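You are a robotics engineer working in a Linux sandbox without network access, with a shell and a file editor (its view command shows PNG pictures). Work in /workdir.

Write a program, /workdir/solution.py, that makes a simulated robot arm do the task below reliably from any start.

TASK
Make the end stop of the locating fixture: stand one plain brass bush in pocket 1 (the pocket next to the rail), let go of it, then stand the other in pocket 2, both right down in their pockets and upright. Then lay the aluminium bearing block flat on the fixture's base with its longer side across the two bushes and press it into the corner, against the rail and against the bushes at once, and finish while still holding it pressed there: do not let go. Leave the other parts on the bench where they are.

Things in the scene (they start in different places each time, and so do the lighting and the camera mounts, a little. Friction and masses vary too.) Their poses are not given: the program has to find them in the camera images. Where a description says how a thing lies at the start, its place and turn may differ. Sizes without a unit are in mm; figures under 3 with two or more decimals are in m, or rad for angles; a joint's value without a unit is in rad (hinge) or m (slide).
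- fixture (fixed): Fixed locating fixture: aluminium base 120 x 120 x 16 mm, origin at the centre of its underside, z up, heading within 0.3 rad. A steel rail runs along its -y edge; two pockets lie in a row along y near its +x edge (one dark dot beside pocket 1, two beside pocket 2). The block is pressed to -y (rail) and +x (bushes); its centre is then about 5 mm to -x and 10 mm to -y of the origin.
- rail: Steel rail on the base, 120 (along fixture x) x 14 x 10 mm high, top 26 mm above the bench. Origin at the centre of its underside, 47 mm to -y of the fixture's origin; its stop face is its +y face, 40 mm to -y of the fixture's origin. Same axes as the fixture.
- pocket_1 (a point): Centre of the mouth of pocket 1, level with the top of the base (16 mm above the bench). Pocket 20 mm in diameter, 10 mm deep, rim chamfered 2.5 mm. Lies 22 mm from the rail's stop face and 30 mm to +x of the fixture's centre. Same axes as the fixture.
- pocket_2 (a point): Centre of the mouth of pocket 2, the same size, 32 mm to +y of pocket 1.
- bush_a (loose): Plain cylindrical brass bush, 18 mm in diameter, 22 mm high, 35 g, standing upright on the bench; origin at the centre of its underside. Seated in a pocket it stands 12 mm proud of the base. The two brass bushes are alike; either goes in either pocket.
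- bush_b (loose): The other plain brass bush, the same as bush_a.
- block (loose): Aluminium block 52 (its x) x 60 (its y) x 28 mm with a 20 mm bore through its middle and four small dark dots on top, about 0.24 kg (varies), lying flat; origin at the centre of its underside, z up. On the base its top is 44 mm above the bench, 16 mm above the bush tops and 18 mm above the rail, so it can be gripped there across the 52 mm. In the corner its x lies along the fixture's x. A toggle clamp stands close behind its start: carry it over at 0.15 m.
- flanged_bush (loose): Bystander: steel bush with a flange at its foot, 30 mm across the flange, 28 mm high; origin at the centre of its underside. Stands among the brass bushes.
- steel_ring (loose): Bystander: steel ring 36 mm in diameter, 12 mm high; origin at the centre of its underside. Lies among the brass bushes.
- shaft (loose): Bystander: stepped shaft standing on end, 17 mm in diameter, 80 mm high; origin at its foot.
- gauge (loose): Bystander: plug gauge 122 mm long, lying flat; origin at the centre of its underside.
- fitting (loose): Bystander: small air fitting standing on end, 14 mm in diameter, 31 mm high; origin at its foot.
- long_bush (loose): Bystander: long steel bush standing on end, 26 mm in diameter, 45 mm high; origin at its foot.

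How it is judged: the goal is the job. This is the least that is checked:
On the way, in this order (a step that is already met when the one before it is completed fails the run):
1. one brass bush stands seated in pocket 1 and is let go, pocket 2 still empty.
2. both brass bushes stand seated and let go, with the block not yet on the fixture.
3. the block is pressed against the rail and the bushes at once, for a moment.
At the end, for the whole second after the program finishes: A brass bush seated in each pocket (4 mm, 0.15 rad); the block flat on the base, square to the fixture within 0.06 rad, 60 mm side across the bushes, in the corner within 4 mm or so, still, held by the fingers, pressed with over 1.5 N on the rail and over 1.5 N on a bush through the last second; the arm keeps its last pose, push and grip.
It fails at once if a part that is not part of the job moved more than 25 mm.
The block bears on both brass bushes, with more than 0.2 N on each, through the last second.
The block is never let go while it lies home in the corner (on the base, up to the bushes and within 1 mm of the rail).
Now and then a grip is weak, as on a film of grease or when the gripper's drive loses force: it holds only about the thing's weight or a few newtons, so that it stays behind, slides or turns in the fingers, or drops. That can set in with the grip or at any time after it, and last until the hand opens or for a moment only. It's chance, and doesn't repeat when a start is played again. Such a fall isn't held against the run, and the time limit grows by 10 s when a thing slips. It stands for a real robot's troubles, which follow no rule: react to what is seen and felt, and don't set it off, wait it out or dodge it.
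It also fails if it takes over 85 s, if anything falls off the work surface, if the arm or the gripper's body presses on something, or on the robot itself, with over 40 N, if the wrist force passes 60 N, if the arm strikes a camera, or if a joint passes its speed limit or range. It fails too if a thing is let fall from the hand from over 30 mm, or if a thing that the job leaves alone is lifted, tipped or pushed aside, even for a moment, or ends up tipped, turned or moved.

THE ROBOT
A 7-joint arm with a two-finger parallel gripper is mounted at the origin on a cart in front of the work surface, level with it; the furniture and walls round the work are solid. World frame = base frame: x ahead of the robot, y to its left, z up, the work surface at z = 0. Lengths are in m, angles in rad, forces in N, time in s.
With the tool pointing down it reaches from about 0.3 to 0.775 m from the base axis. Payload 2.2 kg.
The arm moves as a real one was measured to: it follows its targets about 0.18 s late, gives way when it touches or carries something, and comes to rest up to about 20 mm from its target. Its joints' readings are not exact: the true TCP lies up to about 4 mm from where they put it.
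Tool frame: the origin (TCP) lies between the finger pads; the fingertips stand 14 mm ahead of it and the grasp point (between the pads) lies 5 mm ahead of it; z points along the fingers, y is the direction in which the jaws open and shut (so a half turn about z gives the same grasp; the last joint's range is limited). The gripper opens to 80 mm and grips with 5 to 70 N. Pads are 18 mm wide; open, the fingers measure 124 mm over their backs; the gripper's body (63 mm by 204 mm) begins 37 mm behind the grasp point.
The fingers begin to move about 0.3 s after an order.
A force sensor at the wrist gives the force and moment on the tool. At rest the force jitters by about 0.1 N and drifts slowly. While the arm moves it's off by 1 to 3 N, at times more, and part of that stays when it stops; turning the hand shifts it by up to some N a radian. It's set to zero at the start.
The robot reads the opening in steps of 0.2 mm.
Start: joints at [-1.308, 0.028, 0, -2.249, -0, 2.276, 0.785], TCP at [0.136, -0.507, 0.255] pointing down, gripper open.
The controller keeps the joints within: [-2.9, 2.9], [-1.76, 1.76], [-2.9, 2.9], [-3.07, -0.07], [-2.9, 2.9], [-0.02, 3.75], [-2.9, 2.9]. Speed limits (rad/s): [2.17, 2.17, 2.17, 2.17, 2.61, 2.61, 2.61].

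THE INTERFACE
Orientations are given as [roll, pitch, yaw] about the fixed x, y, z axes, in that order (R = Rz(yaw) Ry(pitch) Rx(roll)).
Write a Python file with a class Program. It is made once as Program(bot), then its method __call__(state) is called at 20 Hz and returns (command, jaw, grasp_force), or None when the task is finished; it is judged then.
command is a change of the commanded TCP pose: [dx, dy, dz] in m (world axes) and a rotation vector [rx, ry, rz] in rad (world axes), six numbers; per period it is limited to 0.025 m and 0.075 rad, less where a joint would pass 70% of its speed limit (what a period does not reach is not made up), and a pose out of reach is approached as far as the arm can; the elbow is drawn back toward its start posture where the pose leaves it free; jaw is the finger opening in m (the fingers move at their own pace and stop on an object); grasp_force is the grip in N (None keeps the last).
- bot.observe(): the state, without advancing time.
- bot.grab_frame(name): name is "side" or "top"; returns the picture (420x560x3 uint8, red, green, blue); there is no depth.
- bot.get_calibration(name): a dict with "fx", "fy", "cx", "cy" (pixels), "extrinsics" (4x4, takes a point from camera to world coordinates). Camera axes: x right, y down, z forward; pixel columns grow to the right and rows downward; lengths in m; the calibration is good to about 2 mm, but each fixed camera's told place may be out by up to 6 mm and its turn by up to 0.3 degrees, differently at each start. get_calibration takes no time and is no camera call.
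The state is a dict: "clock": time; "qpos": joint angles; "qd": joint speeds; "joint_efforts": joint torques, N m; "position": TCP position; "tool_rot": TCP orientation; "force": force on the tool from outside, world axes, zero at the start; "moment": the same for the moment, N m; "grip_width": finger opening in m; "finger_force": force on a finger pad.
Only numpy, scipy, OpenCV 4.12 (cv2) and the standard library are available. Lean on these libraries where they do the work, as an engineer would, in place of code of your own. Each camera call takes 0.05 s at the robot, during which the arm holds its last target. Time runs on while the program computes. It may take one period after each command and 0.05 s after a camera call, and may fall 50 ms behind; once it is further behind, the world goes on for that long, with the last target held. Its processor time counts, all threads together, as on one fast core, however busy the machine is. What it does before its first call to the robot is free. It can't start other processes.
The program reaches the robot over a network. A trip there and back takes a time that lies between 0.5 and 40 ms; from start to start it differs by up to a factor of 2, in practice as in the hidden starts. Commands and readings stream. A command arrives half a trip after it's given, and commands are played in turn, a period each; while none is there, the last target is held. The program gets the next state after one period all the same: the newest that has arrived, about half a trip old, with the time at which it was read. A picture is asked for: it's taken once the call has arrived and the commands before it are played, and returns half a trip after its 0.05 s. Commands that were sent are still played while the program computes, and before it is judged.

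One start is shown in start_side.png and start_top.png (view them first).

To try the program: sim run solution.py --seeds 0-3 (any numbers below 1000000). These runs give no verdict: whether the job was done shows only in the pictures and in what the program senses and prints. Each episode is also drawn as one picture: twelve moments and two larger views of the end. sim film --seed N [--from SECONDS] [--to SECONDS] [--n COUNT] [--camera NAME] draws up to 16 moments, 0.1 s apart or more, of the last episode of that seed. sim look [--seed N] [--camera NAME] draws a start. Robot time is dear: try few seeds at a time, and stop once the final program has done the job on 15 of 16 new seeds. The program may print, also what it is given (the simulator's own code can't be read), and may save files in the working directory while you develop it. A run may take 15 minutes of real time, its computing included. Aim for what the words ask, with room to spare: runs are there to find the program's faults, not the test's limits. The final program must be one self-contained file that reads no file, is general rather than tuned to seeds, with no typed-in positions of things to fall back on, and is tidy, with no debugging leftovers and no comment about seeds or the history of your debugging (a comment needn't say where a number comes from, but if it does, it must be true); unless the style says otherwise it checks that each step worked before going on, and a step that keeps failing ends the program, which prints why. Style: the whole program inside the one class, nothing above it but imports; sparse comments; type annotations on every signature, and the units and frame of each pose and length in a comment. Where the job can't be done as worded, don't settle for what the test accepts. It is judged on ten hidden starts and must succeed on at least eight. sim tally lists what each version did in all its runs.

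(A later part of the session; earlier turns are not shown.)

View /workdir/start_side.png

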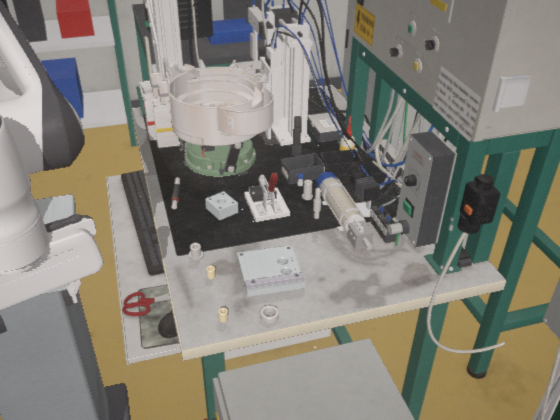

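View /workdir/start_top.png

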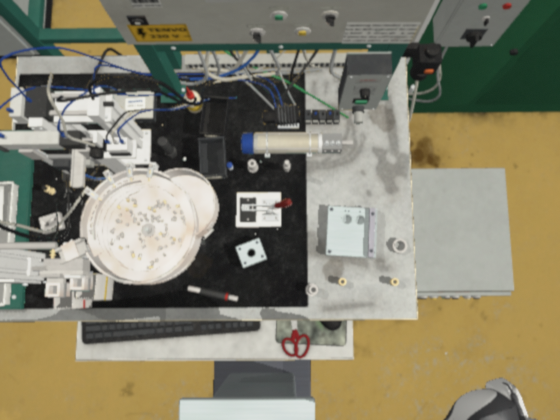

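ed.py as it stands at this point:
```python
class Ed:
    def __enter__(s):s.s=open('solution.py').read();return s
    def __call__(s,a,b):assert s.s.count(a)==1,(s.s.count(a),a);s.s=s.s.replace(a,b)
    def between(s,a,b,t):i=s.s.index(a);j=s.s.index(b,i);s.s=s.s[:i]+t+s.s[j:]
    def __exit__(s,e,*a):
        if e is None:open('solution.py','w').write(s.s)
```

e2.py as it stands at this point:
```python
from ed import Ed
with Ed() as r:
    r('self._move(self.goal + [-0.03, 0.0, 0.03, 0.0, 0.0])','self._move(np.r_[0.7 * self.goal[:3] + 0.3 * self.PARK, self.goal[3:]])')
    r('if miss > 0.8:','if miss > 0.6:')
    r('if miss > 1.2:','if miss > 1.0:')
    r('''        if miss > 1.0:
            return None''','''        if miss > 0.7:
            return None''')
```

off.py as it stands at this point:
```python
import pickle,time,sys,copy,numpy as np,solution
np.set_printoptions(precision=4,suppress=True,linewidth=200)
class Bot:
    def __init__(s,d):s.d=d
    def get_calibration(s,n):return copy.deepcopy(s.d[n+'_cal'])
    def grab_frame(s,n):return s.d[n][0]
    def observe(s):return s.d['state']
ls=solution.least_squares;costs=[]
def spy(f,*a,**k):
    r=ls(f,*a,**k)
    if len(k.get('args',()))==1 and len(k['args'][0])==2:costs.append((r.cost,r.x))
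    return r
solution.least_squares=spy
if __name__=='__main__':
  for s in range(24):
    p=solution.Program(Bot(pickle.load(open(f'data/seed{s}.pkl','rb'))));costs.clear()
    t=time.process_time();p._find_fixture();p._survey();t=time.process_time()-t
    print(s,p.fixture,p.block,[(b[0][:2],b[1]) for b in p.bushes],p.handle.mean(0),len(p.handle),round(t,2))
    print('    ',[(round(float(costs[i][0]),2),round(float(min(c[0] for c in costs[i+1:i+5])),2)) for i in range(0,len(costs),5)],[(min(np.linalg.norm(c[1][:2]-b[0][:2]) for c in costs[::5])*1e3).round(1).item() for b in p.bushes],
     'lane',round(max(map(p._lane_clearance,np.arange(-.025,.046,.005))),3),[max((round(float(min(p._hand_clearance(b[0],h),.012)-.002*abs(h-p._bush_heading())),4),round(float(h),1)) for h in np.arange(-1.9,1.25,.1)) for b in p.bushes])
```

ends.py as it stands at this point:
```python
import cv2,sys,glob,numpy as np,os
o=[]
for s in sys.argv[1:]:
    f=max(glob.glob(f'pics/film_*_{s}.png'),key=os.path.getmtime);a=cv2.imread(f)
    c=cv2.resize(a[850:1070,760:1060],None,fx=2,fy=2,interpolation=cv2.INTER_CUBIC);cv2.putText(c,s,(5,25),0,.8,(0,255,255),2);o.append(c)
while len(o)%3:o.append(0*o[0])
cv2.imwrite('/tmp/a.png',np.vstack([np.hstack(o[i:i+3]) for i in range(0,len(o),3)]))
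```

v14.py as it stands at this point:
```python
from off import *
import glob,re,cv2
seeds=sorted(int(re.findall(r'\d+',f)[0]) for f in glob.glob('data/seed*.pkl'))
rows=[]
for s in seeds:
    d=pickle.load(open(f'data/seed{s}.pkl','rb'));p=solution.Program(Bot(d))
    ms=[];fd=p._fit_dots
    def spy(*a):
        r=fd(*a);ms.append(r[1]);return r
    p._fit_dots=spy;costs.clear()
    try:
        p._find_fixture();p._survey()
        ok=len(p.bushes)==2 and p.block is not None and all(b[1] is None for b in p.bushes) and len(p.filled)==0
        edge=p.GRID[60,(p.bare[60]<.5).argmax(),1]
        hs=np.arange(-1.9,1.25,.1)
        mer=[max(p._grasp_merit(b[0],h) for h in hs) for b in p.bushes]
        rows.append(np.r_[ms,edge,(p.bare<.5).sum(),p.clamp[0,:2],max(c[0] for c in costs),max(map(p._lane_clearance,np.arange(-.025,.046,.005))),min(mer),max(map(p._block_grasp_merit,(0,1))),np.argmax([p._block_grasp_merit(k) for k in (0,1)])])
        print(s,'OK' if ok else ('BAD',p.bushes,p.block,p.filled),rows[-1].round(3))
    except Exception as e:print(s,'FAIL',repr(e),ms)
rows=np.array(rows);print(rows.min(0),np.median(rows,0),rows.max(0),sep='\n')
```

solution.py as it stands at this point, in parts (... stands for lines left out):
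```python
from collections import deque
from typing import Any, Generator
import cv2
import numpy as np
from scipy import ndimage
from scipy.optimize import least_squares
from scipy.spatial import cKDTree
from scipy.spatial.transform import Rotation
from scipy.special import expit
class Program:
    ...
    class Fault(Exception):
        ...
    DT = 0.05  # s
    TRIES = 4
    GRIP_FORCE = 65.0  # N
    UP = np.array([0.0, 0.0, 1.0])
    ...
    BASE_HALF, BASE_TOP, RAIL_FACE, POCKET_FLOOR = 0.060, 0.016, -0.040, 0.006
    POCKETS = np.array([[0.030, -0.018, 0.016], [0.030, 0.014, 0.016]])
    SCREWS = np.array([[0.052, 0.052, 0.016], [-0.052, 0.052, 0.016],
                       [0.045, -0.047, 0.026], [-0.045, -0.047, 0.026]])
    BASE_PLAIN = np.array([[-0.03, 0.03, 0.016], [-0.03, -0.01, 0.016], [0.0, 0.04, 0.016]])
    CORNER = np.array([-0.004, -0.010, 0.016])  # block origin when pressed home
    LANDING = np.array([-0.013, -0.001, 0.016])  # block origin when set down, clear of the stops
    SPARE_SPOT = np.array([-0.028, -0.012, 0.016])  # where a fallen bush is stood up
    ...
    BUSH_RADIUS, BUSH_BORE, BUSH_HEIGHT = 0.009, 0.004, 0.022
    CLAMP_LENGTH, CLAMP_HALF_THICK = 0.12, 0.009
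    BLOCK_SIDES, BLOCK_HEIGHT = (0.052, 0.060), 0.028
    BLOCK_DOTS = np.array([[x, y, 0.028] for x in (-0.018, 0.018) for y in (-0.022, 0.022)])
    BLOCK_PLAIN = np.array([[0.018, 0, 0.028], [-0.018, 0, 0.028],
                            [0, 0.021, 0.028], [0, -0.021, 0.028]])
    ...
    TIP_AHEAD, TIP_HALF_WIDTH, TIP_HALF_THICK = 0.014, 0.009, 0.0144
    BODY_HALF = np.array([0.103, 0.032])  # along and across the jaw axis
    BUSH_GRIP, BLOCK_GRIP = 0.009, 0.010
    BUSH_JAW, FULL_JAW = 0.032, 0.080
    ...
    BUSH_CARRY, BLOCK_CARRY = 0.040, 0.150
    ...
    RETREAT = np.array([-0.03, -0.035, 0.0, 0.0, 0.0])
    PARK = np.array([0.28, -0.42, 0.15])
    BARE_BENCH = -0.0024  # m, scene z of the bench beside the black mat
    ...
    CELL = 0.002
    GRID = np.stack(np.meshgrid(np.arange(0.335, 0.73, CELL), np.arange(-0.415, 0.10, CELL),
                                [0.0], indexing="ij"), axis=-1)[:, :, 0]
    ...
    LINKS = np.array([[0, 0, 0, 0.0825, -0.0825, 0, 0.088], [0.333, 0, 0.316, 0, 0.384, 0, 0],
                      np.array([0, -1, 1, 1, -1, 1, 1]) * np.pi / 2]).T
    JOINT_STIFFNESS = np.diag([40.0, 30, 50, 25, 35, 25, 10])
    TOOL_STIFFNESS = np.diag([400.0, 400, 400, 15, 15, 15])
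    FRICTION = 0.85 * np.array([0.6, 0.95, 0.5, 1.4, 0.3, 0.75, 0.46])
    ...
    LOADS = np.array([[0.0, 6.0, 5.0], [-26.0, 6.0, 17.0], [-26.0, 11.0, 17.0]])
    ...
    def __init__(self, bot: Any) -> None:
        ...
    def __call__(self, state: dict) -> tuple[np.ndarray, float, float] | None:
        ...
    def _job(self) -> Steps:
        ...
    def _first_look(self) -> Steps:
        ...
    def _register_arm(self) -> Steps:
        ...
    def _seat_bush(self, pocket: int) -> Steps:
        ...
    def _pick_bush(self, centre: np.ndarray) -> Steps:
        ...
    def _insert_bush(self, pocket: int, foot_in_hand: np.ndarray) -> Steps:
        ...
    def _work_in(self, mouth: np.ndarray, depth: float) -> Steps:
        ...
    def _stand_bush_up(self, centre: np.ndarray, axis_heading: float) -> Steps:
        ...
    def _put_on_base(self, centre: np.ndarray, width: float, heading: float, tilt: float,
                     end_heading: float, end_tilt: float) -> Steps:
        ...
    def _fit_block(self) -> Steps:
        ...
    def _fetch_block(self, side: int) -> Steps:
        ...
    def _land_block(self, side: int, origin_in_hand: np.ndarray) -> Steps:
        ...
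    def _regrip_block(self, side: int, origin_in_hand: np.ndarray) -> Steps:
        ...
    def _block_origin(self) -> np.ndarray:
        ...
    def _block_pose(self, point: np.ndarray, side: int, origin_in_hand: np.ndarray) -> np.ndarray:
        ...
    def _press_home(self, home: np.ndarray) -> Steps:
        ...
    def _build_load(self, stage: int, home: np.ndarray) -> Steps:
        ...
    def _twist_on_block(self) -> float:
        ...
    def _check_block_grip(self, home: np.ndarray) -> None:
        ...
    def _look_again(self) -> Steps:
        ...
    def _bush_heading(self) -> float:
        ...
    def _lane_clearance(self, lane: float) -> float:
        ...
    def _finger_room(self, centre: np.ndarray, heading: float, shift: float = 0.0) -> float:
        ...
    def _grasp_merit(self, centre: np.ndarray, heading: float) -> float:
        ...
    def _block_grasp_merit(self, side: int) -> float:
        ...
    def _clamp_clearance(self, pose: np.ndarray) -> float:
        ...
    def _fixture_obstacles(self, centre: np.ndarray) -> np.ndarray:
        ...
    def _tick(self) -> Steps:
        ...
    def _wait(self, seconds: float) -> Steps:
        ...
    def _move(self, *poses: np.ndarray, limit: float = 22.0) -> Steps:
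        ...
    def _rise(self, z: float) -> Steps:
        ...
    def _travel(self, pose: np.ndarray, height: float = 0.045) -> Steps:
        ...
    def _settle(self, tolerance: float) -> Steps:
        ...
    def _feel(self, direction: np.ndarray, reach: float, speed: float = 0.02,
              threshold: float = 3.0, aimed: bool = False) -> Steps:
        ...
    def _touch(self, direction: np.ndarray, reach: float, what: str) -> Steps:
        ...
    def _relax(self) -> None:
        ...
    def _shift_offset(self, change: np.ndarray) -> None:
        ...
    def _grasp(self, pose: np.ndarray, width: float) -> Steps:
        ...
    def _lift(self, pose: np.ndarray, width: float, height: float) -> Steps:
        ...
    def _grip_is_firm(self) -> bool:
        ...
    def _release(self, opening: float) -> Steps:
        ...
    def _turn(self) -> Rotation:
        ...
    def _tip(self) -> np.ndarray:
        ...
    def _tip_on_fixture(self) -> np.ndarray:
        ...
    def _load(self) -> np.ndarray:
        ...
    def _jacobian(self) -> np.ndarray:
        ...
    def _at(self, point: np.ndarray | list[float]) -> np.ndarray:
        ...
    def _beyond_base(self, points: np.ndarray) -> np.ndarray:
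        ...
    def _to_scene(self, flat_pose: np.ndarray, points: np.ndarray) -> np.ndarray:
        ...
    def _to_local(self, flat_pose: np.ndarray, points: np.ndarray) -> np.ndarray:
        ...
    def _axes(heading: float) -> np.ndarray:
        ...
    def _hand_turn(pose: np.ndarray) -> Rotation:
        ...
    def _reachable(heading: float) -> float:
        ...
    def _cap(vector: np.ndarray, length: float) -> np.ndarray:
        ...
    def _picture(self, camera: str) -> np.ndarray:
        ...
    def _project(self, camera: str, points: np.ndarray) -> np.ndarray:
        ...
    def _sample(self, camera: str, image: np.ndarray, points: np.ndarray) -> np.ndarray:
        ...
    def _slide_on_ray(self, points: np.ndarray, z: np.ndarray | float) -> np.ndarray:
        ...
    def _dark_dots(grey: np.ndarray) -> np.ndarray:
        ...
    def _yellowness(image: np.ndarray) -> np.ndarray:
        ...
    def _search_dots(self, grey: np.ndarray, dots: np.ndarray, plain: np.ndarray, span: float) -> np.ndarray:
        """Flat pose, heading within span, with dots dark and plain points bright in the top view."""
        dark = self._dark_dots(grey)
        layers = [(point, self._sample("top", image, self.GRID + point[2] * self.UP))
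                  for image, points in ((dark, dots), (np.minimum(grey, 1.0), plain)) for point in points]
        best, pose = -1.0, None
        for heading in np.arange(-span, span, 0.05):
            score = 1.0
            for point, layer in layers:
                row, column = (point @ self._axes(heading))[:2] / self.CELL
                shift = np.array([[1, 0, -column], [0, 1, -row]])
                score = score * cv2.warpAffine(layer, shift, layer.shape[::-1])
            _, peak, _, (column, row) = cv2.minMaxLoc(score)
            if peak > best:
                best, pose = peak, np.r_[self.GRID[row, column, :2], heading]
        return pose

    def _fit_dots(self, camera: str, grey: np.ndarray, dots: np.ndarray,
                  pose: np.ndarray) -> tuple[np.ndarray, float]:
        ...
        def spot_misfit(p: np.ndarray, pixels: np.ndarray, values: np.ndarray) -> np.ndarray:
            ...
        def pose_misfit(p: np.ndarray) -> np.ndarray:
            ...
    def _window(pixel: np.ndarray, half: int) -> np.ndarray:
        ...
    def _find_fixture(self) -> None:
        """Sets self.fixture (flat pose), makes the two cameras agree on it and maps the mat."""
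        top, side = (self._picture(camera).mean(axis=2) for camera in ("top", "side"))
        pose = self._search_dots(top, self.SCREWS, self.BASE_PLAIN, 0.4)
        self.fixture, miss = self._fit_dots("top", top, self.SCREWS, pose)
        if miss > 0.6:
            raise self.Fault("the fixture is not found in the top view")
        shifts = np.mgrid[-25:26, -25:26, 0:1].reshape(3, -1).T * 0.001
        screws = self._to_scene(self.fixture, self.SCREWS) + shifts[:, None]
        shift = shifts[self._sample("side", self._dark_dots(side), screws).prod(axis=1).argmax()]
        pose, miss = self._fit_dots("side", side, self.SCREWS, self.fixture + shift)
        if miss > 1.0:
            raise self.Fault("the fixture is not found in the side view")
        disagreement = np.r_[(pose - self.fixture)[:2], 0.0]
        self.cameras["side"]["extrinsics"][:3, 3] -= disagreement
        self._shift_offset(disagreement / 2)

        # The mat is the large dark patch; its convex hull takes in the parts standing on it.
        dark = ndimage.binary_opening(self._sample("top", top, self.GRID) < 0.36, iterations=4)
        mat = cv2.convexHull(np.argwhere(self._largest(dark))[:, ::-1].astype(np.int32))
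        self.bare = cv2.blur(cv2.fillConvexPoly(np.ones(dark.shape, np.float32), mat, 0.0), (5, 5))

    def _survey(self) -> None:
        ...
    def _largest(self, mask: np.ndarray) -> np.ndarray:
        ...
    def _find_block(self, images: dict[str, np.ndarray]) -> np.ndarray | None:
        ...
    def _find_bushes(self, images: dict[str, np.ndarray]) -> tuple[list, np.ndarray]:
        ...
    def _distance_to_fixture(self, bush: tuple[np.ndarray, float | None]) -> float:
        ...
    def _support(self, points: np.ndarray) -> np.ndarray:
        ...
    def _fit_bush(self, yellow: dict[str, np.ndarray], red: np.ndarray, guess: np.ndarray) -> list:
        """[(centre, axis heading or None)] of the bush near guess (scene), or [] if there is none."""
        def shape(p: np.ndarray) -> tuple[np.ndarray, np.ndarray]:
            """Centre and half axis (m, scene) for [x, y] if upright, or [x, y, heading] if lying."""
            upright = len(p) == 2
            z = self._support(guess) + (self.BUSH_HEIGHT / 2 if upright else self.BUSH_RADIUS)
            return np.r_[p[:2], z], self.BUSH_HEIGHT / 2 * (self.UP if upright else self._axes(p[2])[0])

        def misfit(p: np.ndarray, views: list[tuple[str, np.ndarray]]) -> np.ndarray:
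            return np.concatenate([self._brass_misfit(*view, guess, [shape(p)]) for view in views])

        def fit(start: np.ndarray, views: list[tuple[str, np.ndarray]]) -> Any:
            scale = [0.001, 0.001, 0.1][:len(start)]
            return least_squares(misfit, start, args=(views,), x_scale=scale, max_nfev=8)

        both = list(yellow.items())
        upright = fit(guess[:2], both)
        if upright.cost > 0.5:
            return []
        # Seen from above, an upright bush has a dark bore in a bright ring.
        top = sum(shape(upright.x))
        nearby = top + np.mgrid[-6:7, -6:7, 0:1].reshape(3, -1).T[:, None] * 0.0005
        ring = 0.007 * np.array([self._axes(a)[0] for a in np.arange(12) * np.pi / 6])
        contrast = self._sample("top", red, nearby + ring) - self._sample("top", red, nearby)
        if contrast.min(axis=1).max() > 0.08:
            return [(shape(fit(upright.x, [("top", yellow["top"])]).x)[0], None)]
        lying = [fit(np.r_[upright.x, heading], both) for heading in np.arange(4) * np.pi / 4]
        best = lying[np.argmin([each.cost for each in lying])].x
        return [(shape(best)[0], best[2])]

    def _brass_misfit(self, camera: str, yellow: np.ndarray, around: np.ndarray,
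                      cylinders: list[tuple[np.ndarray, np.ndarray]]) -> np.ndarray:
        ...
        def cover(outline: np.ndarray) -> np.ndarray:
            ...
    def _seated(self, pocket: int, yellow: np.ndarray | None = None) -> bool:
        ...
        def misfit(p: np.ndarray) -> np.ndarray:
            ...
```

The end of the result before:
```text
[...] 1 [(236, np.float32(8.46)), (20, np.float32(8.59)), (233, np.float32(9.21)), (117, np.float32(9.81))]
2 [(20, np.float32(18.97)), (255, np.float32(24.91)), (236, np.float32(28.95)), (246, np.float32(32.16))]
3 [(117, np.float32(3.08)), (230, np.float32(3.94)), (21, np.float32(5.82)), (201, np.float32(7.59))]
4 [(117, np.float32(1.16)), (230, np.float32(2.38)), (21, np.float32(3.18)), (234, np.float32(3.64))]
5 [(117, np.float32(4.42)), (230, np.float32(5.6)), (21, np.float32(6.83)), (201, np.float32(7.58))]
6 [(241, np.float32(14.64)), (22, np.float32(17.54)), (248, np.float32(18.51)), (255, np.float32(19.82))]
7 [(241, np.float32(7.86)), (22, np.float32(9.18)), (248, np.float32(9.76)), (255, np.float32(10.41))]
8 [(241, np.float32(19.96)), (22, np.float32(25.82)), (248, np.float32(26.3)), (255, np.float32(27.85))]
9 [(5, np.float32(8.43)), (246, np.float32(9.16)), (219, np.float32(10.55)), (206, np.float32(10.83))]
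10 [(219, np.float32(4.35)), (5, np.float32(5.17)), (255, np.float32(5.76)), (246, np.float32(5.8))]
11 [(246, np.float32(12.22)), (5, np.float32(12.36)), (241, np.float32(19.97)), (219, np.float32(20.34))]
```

```bash
cd /workdir && cat > e2.py <<'EOF'
from ed import Ed
with Ed() as r:
    r('''        dark = self._dark_dots(grey)
        layers = [(point, self._sample("top", image, self.GRID + point[2] * self.UP))
                  for image, points in ((dark, dots), (np.minimum(grey, 1.0), plain)) for point in points]
''','''        # A dark line survives a closing along itself, so only round dots count in full.
        # The floor forgives a dot that is lost in the edge of a shadow.
        strokes = [np.ones((1, 5)), np.ones((5, 1)), np.eye(5), np.eye(5)[::-1]]
        closed = np.min([cv2.morphologyEx(grey, cv2.MORPH_CLOSE, np.uint8(s)) for s in strokes], axis=0)
        dark = (closed - grey) / (closed + 0.2) + 0.1 * self._dark_dots(grey) + 0.015
        layers = [(point, self._sample("top", image, self.GRID + point[2] * self.UP))
                  for image, points in ((dark, dots), (np.minimum(grey, 0.6), plain)) for point in points]
''')
    r('np.mgrid[-25:26, -25:26, 0:1]','np.mgrid[-35:36, -35:36, 0:1]')
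EOF
python3 e2.py; python3 v14.py > /tmp/o.txt; grep -v OK /tmp/o.txt; grep -c OK /tmp/o.txt
cat > v18.py <<'EOF'
from off import *
import cv2,glob,re
seeds=sorted(int(re.findall(r'\d+',f)[0]) for f in glob.glob('data/seed*.pkl'))
rng=np.random.default_rng(1);E=[];n=0
Y,X=np.mgrid[:420,:560]
for s in seeds:
    d=pickle.load(open(f'data/seed{s}.pkl','rb'))
    p=solution.Program(Bot(d));p._find_fixture();p._survey()
    for k,c in enumerate([np.r_[p.fixture[:2],.016],p.block[:3],p.bushes[0][0],p.bushes[1][0]]):
        a=rng.uniform(0,7);o=c+np.r_[np.cos(a),np.sin(a),0]*rng.uniform(.04,.11)
        e=dict(d)
        for cam in('top','side'):
            poly=p._project(cam,o+.1*np.array([p._axes(t)[0] for t in np.arange(0,6.28,.2)]))
            m=cv2.GaussianBlur(cv2.fillConvexPoly(np.ones((420,560),np.float32),poly.astype(np.int32),.6),(0,0),.8)
            e[cam]=[(d[cam][0]*m[...,None]).astype(np.uint8)]
        q=solution.Program(Bot(e));n+=1
        try:
            q._find_fixture();q._survey()
            assert q.block is not None,'block';assert len(q.bushes)==2,'count';assert all(b[1] is None for b in q.bushes),'lying'
            E.append([np.linalg.norm((q.fixture-p.fixture)[:2]),abs(q.fixture-p.fixture)[2],np.linalg.norm(q.block[:3]-p.block[:3]),abs(np.sin(q.block[3]-p.block[3])),max(min(np.linalg.norm((b[0]-B[0])[:2]) for B in p.bushes) for b in q.bushes),max(min(abs((b[0]-B[0])[2]) for B in p.bushes) for b in q.bushes),np.linalg.norm(q.clamp[0]-p.clamp[0])])
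        except Exception as x:print(s,k,repr(x))
E=np.array(E)*1e3;print(n,len(E));print(np.percentile(E,[50,95,99,100],axis=0).round(1))
EOF
python3 v18.py
```

```text
[    0.0331     0.0365     0.0161    -0.155  20331.         0.5854    -0.119      0.0318     0.0174    -0.0015     0.001      0.    ]
[    0.0998     0.1502     0.0725    -0.145  21993.5        0.5956    -0.109      0.0599     0.035      0.0098     0.002      0.    ]
[    0.2583     0.4622     0.1546    -0.135  23148.         0.6048    -0.101      0.9199     0.035      0.01       0.002      1.    ]
86
202 2 AssertionError('lying')
210 3 AssertionError('lying')
217 2 AssertionError('lying')
217 3 AssertionError('lying')
225 0 AssertionError('lying')
229 3 AssertionError('lying')
235 3 AssertionError('lying')
246 1 AssertionError('lying')
246 3 AssertionError('lying')
250 2 AssertionError('lying')
259 3 AssertionError('lying')
344 333
[[ 0.   0.   0.   0.   0.   0.   0. ]
 [ 0.2  1.8  0.1  3.4  0.7  0.   2. ]
 [ 0.3  3.1  0.2  8.7  0.9  0.   2.1]
 [ 0.6  4.   0.5 17.8  1.6  2.4  2.4]]
```

```bash
cd /workdir && cat > v19.py <<'EOF'
from off import *
import cv2,glob,re
seeds=sorted(int(re.findall(r'\d+',f)[0]) for f in glob.glob('data/seed*.pkl'))
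rng=np.random.default_rng(1)
def shade(p,im,c):
    a=rng.uniform(0,7);o=c+np.r_[np.cos(a),np.sin(a),0]*rng.uniform(.085,.115)
    poly=p._project('top',o+.1*np.array([p._axes(t)[0] for t in np.arange(0,6.28,.1)]))
    return im*cv2.GaussianBlur(cv2.fillConvexPoly(np.ones((420,560),np.float32),poly.astype(np.int32),.6),(0,0),.8)[...,None]
def feats(p,im,c):
    top=np.r_[c[:2],p._support(c)+.022]
    near=top+np.mgrid[-6:7,-6:7,0:1].reshape(3,-1).T[:,None]*.0005
    ring=.007*np.array([p._axes(a)[0] for a in np.arange(12)*np.pi/6])
    red=im[...,0];R,B=p._sample('top',red,near+ring),p._sample('top',red,near)
    sat=p._yellowness(im)/(red+.05);S=p._sample('top',sat,near+ring)-p._sample('top',sat,near)
    y=p._yellowness(im);Y=p._sample('top',y,near+ring)-p._sample('top',y,near)
    rel=(R-B)/(R+B)
    return [(R-B).min(1).max(),rel.min(1).max(),(rel[:,:6]+rel[:,6:]).min(1).max()/2,np.sort(rel,1)[:,3].max(),np.median(rel,1).max(),rel.mean(1).max(),S.mean(1).max(),Y.mean(1).max()]
U=[];US=[];L=[];LS=[]
for s in seeds:
    p=solution.Program(Bot(pickle.load(open(f'data/seed{s}.pkl','rb'))));p._find_fixture();p._survey();im=p._picture('top')
    for b in p.bushes:
        U.append(feats(p,im,b[0]));US+=[feats(p,shade(p,im,b[0]),b[0]) for _ in range(6)]
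for s in (24,25,26):
  d=pickle.load(open(f'data/log{s}.pkl','rb'))
  class B2:
    t=0
    def get_calibration(s,n):return copy.deepcopy(d['cal'][n])
    def grab_frame(s,n):return [im for t,m,im in d['frames'] if m==n and t>=s.t][0]
    def observe(s):return d['log'][0]
  b=B2();p=solution.Program(b);p._find_fixture()
  for t in sorted({t for t,m,im in d['frames'] if m=='top'})[1:]:
    b.t=t;p._survey();im=p._picture('top')
    for c,h in p.bushes:
        print(s,t,h,np.array(feats(p,im,c)).round(3))
        if h is not None:LS+=[feats(p,shade(p,im,c),c) for _ in range(100)]
for n,A,q in(('up',U,[0,5,50]),('up shade',US,[0,1,5,50]),('lying shade',LS,[50,95,100])):print(n);print(np.percentile(A,q,axis=0).round(3))
EOF
python3 v19.py
```

```text
24 30.975 1.1643614212570816 [-0.127 -0.062 -0.059 -0.025 -0.003 -0.024  0.098  0.103]
24 50.9917 None [0.229 0.136 0.167 0.157 0.179 0.172 0.061 0.059]
25 32.2083 None [0.456 0.268 0.27  0.276 0.285 0.284 0.066 0.129]
26 32.4 0.9704741439224182 [-0.183 -0.078 -0.033 -0.038 -0.003 -0.024  0.072  0.081]
26 44.2583 None [0.143 0.066 0.08  0.088 0.099 0.096 0.135 0.161]
up
[[0.16  0.093 0.096 0.105 0.109 0.107 0.007 0.019]
 [0.25  0.124 0.129 0.131 0.137 0.134 0.02  0.044]
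 [0.423 0.246 0.254 0.259 0.266 0.264 0.087 0.137]]
up shade
[[-0.135 -0.099  0.017 -0.029  0.092  0.067  0.007  0.011]
 [-0.04  -0.023  0.074  0.037  0.11   0.103  0.009  0.017]
 [ 0.032  0.026  0.11   0.101  0.142  0.135  0.02   0.031]
 [ 0.258  0.225  0.247  0.244  0.266  0.267  0.087  0.097]]
lying shade
[[-0.117 -0.07  -0.033 -0.03  -0.003 -0.024  0.084  0.071]
 [-0.047 -0.035  0.006 -0.003  0.035  0.045  0.098  0.102]
 [-0.001 -0.001  0.026  0.038  0.056  0.056  0.098  0.103]]
```

```bash
cd /workdir && cat > e2.py <<'EOF'
from ed import Ed
with Ed() as r:
    r('''        contrast = self._sample("top", red, nearby + ring) - self._sample("top", red, nearby)
        if contrast.min(axis=1).max() > 0.08:
''','''        wall, bore = self._sample("top", red, nearby + ring), self._sample("top", red, nearby)
        if np.median((wall - bore) / (wall + bore), axis=1).max() > 0.065:
''')
EOF
python3 e2.py; python3 v14.py > /tmp/o.txt; grep -v OK /tmp/o.txt; grep -c OK /tmp/o.txt; sed -i 's/default_rng(1)/default_rng(2)/' v18.py; python3 v18.py; python3 v19.py | head -5 | cut -c1-40; awk 'length>110{print FNR": "length}' solution.py
```

```text
[    0.0331     0.0365     0.0161    -0.155  20331.         0.5854    -0.119      0.0318     0.0174    -0.0015     0.001      0.    ]
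[    0.0998     0.1502     0.0725    -0.145  21993.5        0.5956    -0.109      0.0599     0.035      0.0098     0.002      0.    ]
[    0.2583     0.4622     0.1546    -0.135  23148.         0.6048    -0.101      0.9199     0.035      0.01       0.002      1.    ]
86
8 2 AssertionError('count')
344 343
[[0.  0.  0.  0.  0.  0.  0. ]
 [0.2 1.4 0.1 3.5 0.7 0.  2. ]
 [0.3 3.6 0.2 6.3 0.8 0.  2. ]
 [0.4 4.8 0.4 9.3 1.1 2.4 2.2]]
24 30.975 1.1643614212570816 [-0.127 -0.
24 50.9917 None [0.229 0.136 0.167 0.157
25 32.2083 None [0.456 0.268 0.27  0.276
26 32.4 0.9704741439224182 [-0.183 -0.07
26 44.2583 None [0.143 0.066 0.08  0.088
```

```bash
cd /workdir && cat > v20.py <<'EOF'
from off import *
import cv2,glob,re
rng=np.random.default_rng(0)
def shade(p,cam,im,c):
    a=rng.uniform(0,7);o=c+np.r_[np.cos(a),np.sin(a),0]*rng.uniform(.07,.115)
    poly=p._project(cam,o+.1*np.array([p._axes(t)[0] for t in np.arange(0,6.28,.1)]))
    return im*cv2.GaussianBlur(cv2.fillConvexPoly(np.ones((420,560),np.float32),poly.astype(np.int32),.6),(0,0),.8)[...,None]
fits=[];L=solution.least_squares
def spy(*a,**k):r=L(*a,**k);fits.append(r);return r
solution.least_squares=spy
for f in sorted(glob.glob('data/log*.pkl')):
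  d=pickle.load(open(f,'rb'))
  class B2:
    t=0
    def get_calibration(s,n):return copy.deepcopy(d['cal'][n])
    def grab_frame(s,n):return [im for t,m,im in d['frames'] if m==n and t>=s.t][0]
    def observe(s):return d['log'][0]
  b=B2();p=solution.Program(b);p._find_fixture();tops={t for t,m,im in d['frames'] if m=='top'}
  o=[]
  for k,t in enumerate(sorted({t for t,m,im in d['frames']}-tops)[:2]):
    b.t=t;im=p._picture('side');m=p._to_scene(p.fixture,p.POCKETS[k]);y=p._yellowness(im)
    ok=p._seated(k,y);r=fits[-1]
    w,*bs=p._sample('side',cv2.blur(y,(3,3)),m+np.array([[[0,-.007,.006],[.018,-.007,.006],[-.018,-.007,.006]]]))[0]
    o+=[ok,round(r.cost,2),(r.x*1e3).round(1),round(float(w-max(bs)),2),sum(p._seated(k,p._yellowness(shade(p,'side',im,m))) for _ in range(10)),'|']
  print(f,*o)
seeds=sorted(int(re.findall(r'\d+',f)[0]) for f in glob.glob('data/seed*.pkl'));S=[]
for s in seeds:
    p=solution.Program(Bot(pickle.load(open(f'data/seed{s}.pkl','rb'))));p._find_fixture();p._survey()
    bl={c:(lambda y:np.maximum(cv2.GaussianBlur(y,(0,0),2.)-cv2.GaussianBlur(y,(0,0),5.),0))(p._yellowness(p._picture(c))) for c in p.cameras}
    for c,_ in p.bushes:S.append((float(np.sqrt(np.prod([p._sample(*v,c[None,None]) for v in bl.items()]))),s))
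print(sorted(S)[:6],np.median([x[0] for x in S]))
EOF
python3 v20.py
```

```text
data/log0.pkl True 0.03 [ 0.1 11.2] 0.16 10 | True 0.02 [-1.1 11. ] 0.15 10 |
data/log1.pkl True 0.03 [-1.  11.1] 0.16 10 | True 0.02 [ 0.6 10.5] 0.16 10 |
data/log10.pkl True 0.03 [0.3 9.7] 0.16 10 | True 0.03 [ 0.2 10.7] 0.15 10 |
data/log103.pkl True 0.03 [0.5 8.5] 0.16 10 | True 0.03 [-0.3  9.2] 0.16 10 |
data/log11.pkl True 0.02 [ 1.2 10.7] 0.17 10 | True 0.02 [ 1.2 11.5] 0.16 10 |
data/log13.pkl True 0.03 [ 1. 10.] 0.16 10 | True 0.02 [ 0.7 10.5] 0.15 10 |
data/log16.pkl True 0.02 [ 0.3 10.3] 0.15 10 | True 0.02 [ 0.3 10.8] 0.14 10 |
data/log2.pkl
data/log21.pkl True 0.02 [ 0.3 12.1] 0.16 10 | True 0.02 [ 0.2 11.1] 0.16 10 |
data/log22.pkl True 0.04 [ 1.1 10.6] 0.17 10 | True 0.04 [ 0.7 10.5] 0.17 10 |
data/log24.pkl True 0.04 [-0.4  9.9] 0.17 10 | True 0.03 [-0.   9.8] 0.17 10 |
data/log25.pkl True 0.02 [ 0.5 10.3] 0.19 10 | True 0.02 [ 0.5 10.3] 0.18 10 |
data/log26.pkl True 0.03 [ 0. 10.] 0.15 10 | True 0.03 [ 0.2 11.1] 0.16 10 |
data/log3.pkl True 0.02 [-0.6  9.5] 0.15 10 | True 0.03 [ 0.5 10.2] 0.15 10 |
data/log8.pkl True 0.04 [-0.2  9.4] 0.14 10 | True 0.03 [0.4 9.8] 0.14 10 |
data/log9.pkl True 0.02 [-0.9 10.5] 0.13 10 | True 0.02 [-0.1 11. ] 0.12 10 |
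[(0.03254576399922371, 201), (0.03471048176288605, 15), (0.0362459234893322, 201), (0.036686427891254425, 243), (0.03712760657072067, 214), (0.037254299968481064, 5)] 0.0729898065328598
```

```bash
cd /workdir && cat > e2.py <<'EOF'
from ed import Ed
with Ed() as r:
    r("in_place = np.abs(fit.x - [0.0, proud]).max() < 0.0045","in_place = np.abs(fit.x - [0.0, proud - 0.0015]).max() < 0.0045  # the fitted height reads low")
EOF
python3 e2.py; md5sum solution.py; sim run solution.py --seeds 117 | grep -v drawn; sim run solution.py --seeds 120-123 | grep -v drawn
```

```text
487451f69c840346ace955d7306aaa87  solution.py
seed 117: ran (51.18 s, 0.38 s of it while the program computed)
  peaks (forces smoothed over 0.04 s; joint_speed as a share of its limit): {'wrist_N': 31.64, 'joint_speed': 0.52}
  printed:
    Done: holding the block with 26 N toward the bushes and 10 N toward the rail.
1 run
seed 120: ran (53.13 s, 0.38 s of it while the program computed)
  peaks (forces smoothed over 0.04 s; joint_speed as a share of its limit): {'wrist_N': 31.36, 'joint_speed': 0.49}
  printed:
    Done: holding the block with 26 N toward the bushes and 11 N toward the rail.
seed 121: ran (59.73 s, 0.34 s of it while the program computed)
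  peaks (forces smoothed over 0.04 s; joint_speed as a share of its limit): {'wrist_N': 32.78, 'joint_speed': 0.5}
  printed:
    The grip is weak: putting the part back.
    The grip is weak: putting the part back.
    Done: holding the block with 26 N toward the bushes and 10 N toward the rail.
seed 122: ran (51.98 s, 0.38 s of it while the program computed)
  peaks (forces smoothed over 0.04 s; joint_speed as a share of its limit): {'wrist_N': 35.06, 'joint_speed': 0.56}
  printed:
    Done: holding the block with 28 N toward the bushes and 10 N toward the rail.
seed 123: ran (51.48 s, 0.37 s of it while the program computed)
  peaks (forces smoothed over 0.04 s; joint_speed as a share of its limit): {'wrist_N': 34.18, 'joint_speed': 0.48}
  printed:
    Done: holding the block with 28 N toward the bushes and 10 N toward the rail.
4 run
```

```bash
cd /workdir && sim run solution.py --seeds 124-127 | grep -v drawn
```

```text
seed 124: ran (52.93 s, 0.38 s of it while the program computed)
  peaks (forces smoothed over 0.04 s; joint_speed as a share of its limit): {'wrist_N': 31.42, 'joint_speed': 0.46}
  printed:
    Done: holding the block with 26 N toward the bushes and 11 N toward the rail.
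seed 125: ran (58.84 s, 0.49 s of it while the program computed)
  peaks (forces smoothed over 0.04 s; joint_speed as a share of its limit): {'wrist_N': 31.12, 'joint_speed': 0.53}
  printed:
    Block: the part has slipped out of the fingers.
    Done: holding the block with 26 N toward the bushes and 11 N toward the rail.
seed 126: ran (52.26 s, 0.38 s of it while the program computed)
  peaks (forces smoothed over 0.04 s; joint_speed as a share of its limit): {'wrist_N': 33.3, 'joint_speed': 0.51}
  printed:
    Done: holding the block with 25 N toward the bushes and 10 N toward the rail.
seed 127: ran (53.72 s, 0.37 s of it while the program computed)
  peaks (forces smoothed over 0.04 s; joint_speed as a share of its limit): {'wrist_N': 33.83, 'joint_speed': 0.55}
  printed:
    Done: holding the block with 26 N toward the bushes and 11 N toward the rail.
4 run
```

```bash
cd /workdir && sim run solution.py --seeds 128-131 | grep -v drawn; cp $(ls -t pics/film_*_125.png | head -1) /tmp/b.png
```

View /tmp/b.png

```text
seed 128: ran (53.91 s, 0.36 s of it while the program computed)
  peaks (forces smoothed over 0.04 s; joint_speed as a share of its limit): {'wrist_N': 34.13, 'joint_speed': 0.41}
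  printed:
    Done: holding the block with 26 N toward the bushes and 10 N toward the rail.
seed 129: ran (52.46 s, 0.36 s of it while the program computed)
  peaks (forces smoothed over 0.04 s; joint_speed as a share of its limit): {'wrist_N': 30.72, 'joint_speed': 0.56}
  printed:
    Done: holding the block with 25 N toward the bushes and 11 N toward the rail.
seed 130: ran (52.26 s, 0.35 s of it while the program computed)
  peaks (forces smoothed over 0.04 s; joint_speed as a share of its limit): {'wrist_N': 30.88, 'joint_speed': 0.48}
  printed:
    Done: holding the block with 25 N toward the bushes and 11 N toward the rail.
seed 131: ran (51.43 s, 0.37 s of it while the program computed)
  peaks (forces smoothed over 0.04 s; joint_speed as a share of its limit): {'wrist_N': 33.94, 'joint_speed': 0.44}
  printed:
    Done: holding the block with 25 N toward the bushes and 10 N toward the rail.
4 run
```

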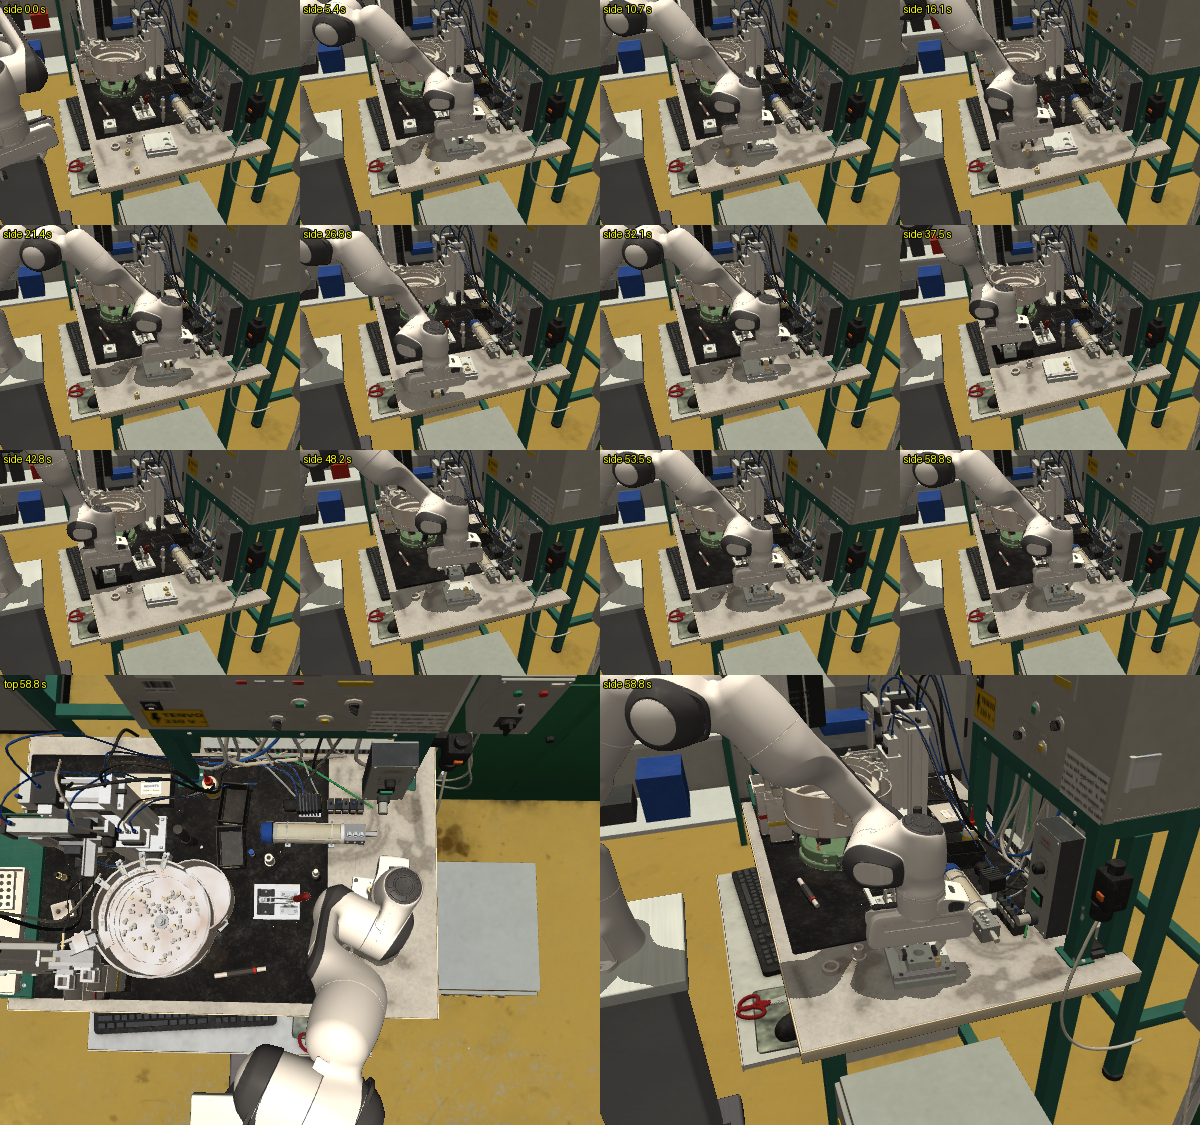

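```bash
cd /workdir && sim run solution.py --seeds 132-135 | grep -v drawn; sim tally | tail -12; sed -i 's/%3/%4/; s/i+3/i+4/; s/len(o),3/len(o),4/; s/fx=2,fy=2/fx=1.6,fy=1.6/' ends.py; python3 ends.py $(seq 120 135); md5sum solution.py
```

View /tmp/a.png

```text
seed 132: ran (51.94 s, 0.38 s of it while the program computed)
  peaks (forces smoothed over 0.04 s; joint_speed as a share of its limit): {'wrist_N': 30.57, 'joint_speed': 0.48}
  printed:
    Done: holding the block with 26 N toward the bushes and 10 N toward the rail.
seed 133: ran (55.46 s, 0.41 s of it while the program computed)
  peaks (forces smoothed over 0.04 s; joint_speed as a share of its limit): {'wrist_N': 30.89, 'joint_speed': 0.45}
  printed:
    The grip is weak: putting the part back.
    Done: holding the block with 26 N toward the bushes and 10 N toward the rail.
seed 134: ran (54.42 s, 0.38 s of it while the program computed)
  peaks (forces smoothed over 0.04 s; joint_speed as a share of its limit): {'wrist_N': 31.37, 'joint_speed': 0.54}
  printed:
    Done: holding the block with 25 N toward the bushes and 11 N toward the rail.
seed 135: ran (52.22 s, 0.37 s of it while the program computed)
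  peaks (forces smoothed over 0.04 s; joint_speed as a share of its limit): {'wrist_N': 30.94, 'joint_speed': 0.46}
  printed:
    Done: holding the block with 26 N toward the bushes and 10 N toward the rail.
4 run
version 12, dev.py: 4 runs, on seeds 9-11,16; peak wrist force 35 N, highest fall 0 mm, largest shift of a thing to be left alone 0 mm
version 13, dev.py: 3 runs, on seeds 24-26; peak wrist force 30 N, highest fall 114 mm, largest shift of a thing to be left alone 10 mm
version 14, dev.py: 1 runs, on seeds 24; peak wrist force 18 N, highest fall 32 mm, largest shift of a thing to be left alone 0 mm
version 15, dev.py: 1 runs, on seeds 24; peak wrist force 20 N, highest fall 20 mm, largest shift of a thing to be left alone 0 mm
version 16, dev.py: 1 runs, on seeds 24; peak wrist force 31 N, highest fall 20 mm, largest shift of a thing to be left alone 0 mm
version 17, solution.py: 4 runs, on seeds 100-103; peak wrist force 31 N, highest fall 0 mm, largest shift of a thing to be left alone 1 mm
version 18, dev.py: 1 runs, on seeds 103; peak wrist force 7 N, highest fall 0 mm, largest shift of a thing to be left alone 0 mm
version 19, dev.py: 1 runs, on seeds 103; peak wrist force 32 N, highest fall 0 mm, largest shift of a thing to be left alone 0 mm
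version 20, solution.py: 4 runs, on seeds 104-107; peak wrist force 35 N, highest fall 0 mm, largest shift of a thing to be left alone 0 mm
version 21, grab.py: 62 runs, on seeds 106,117,200-259; peak wrist force 0 N, highest fall 0 mm, largest shift of a thing to be left alone 0 mm
version 22, solution.py: 13 runs, on seeds 106,108-119; peak wrist force 35 N, highest fall 1 mm, largest shift of a thing to be left alone 0 mm
version 23, solution.py as it stands: 17 runs, on seeds 117,120-135; peak wrist force 35 N, highest fall 0 mm, largest shift of a thing to be left alone 0 mm
487451f69c840346ace955d7306aaa87  solution.py
```

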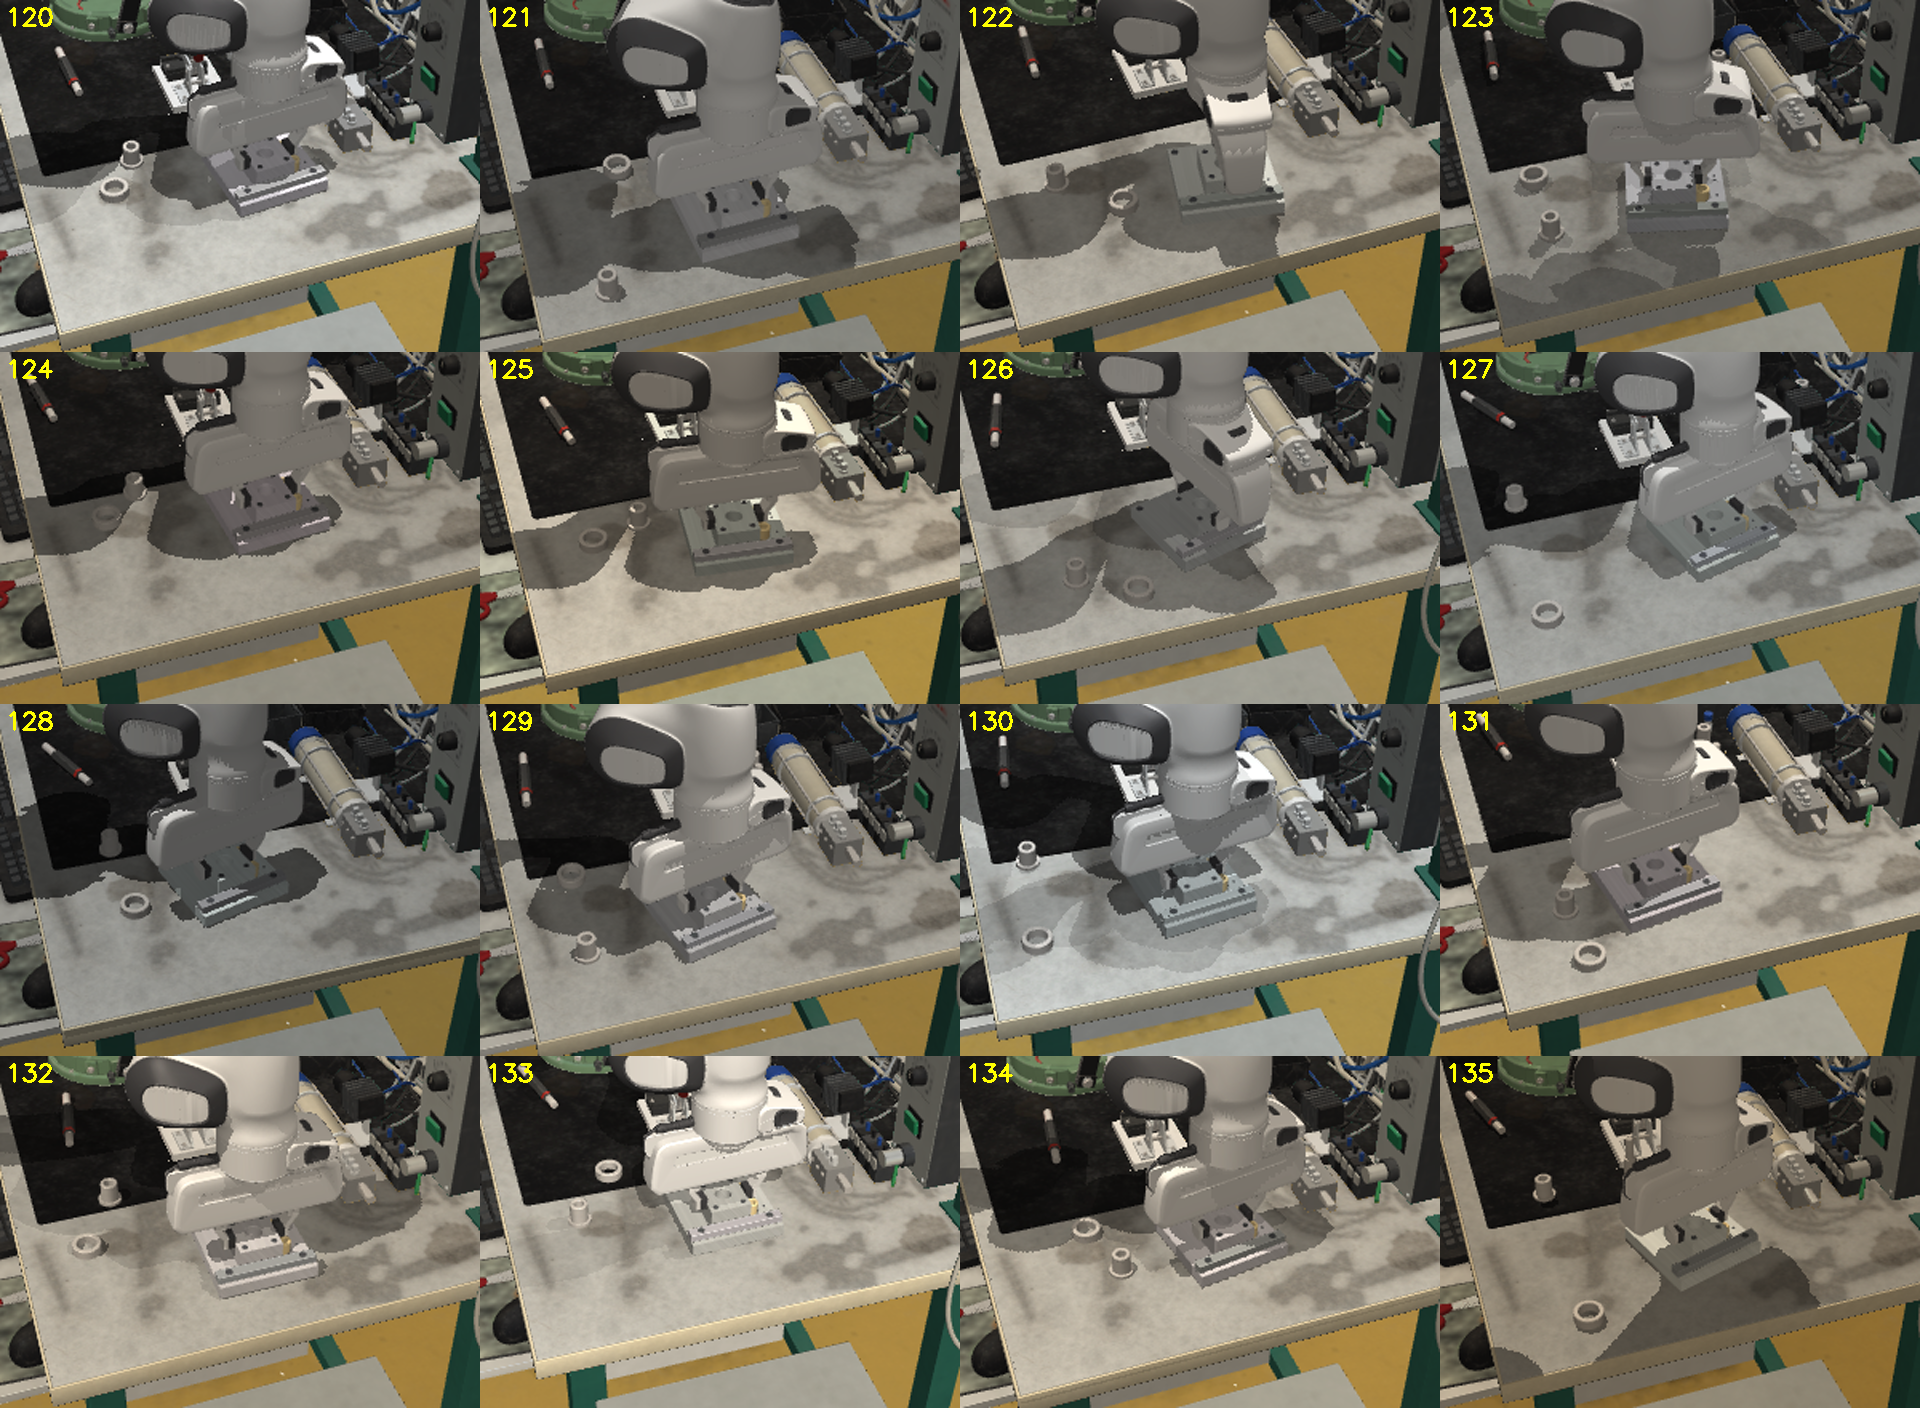

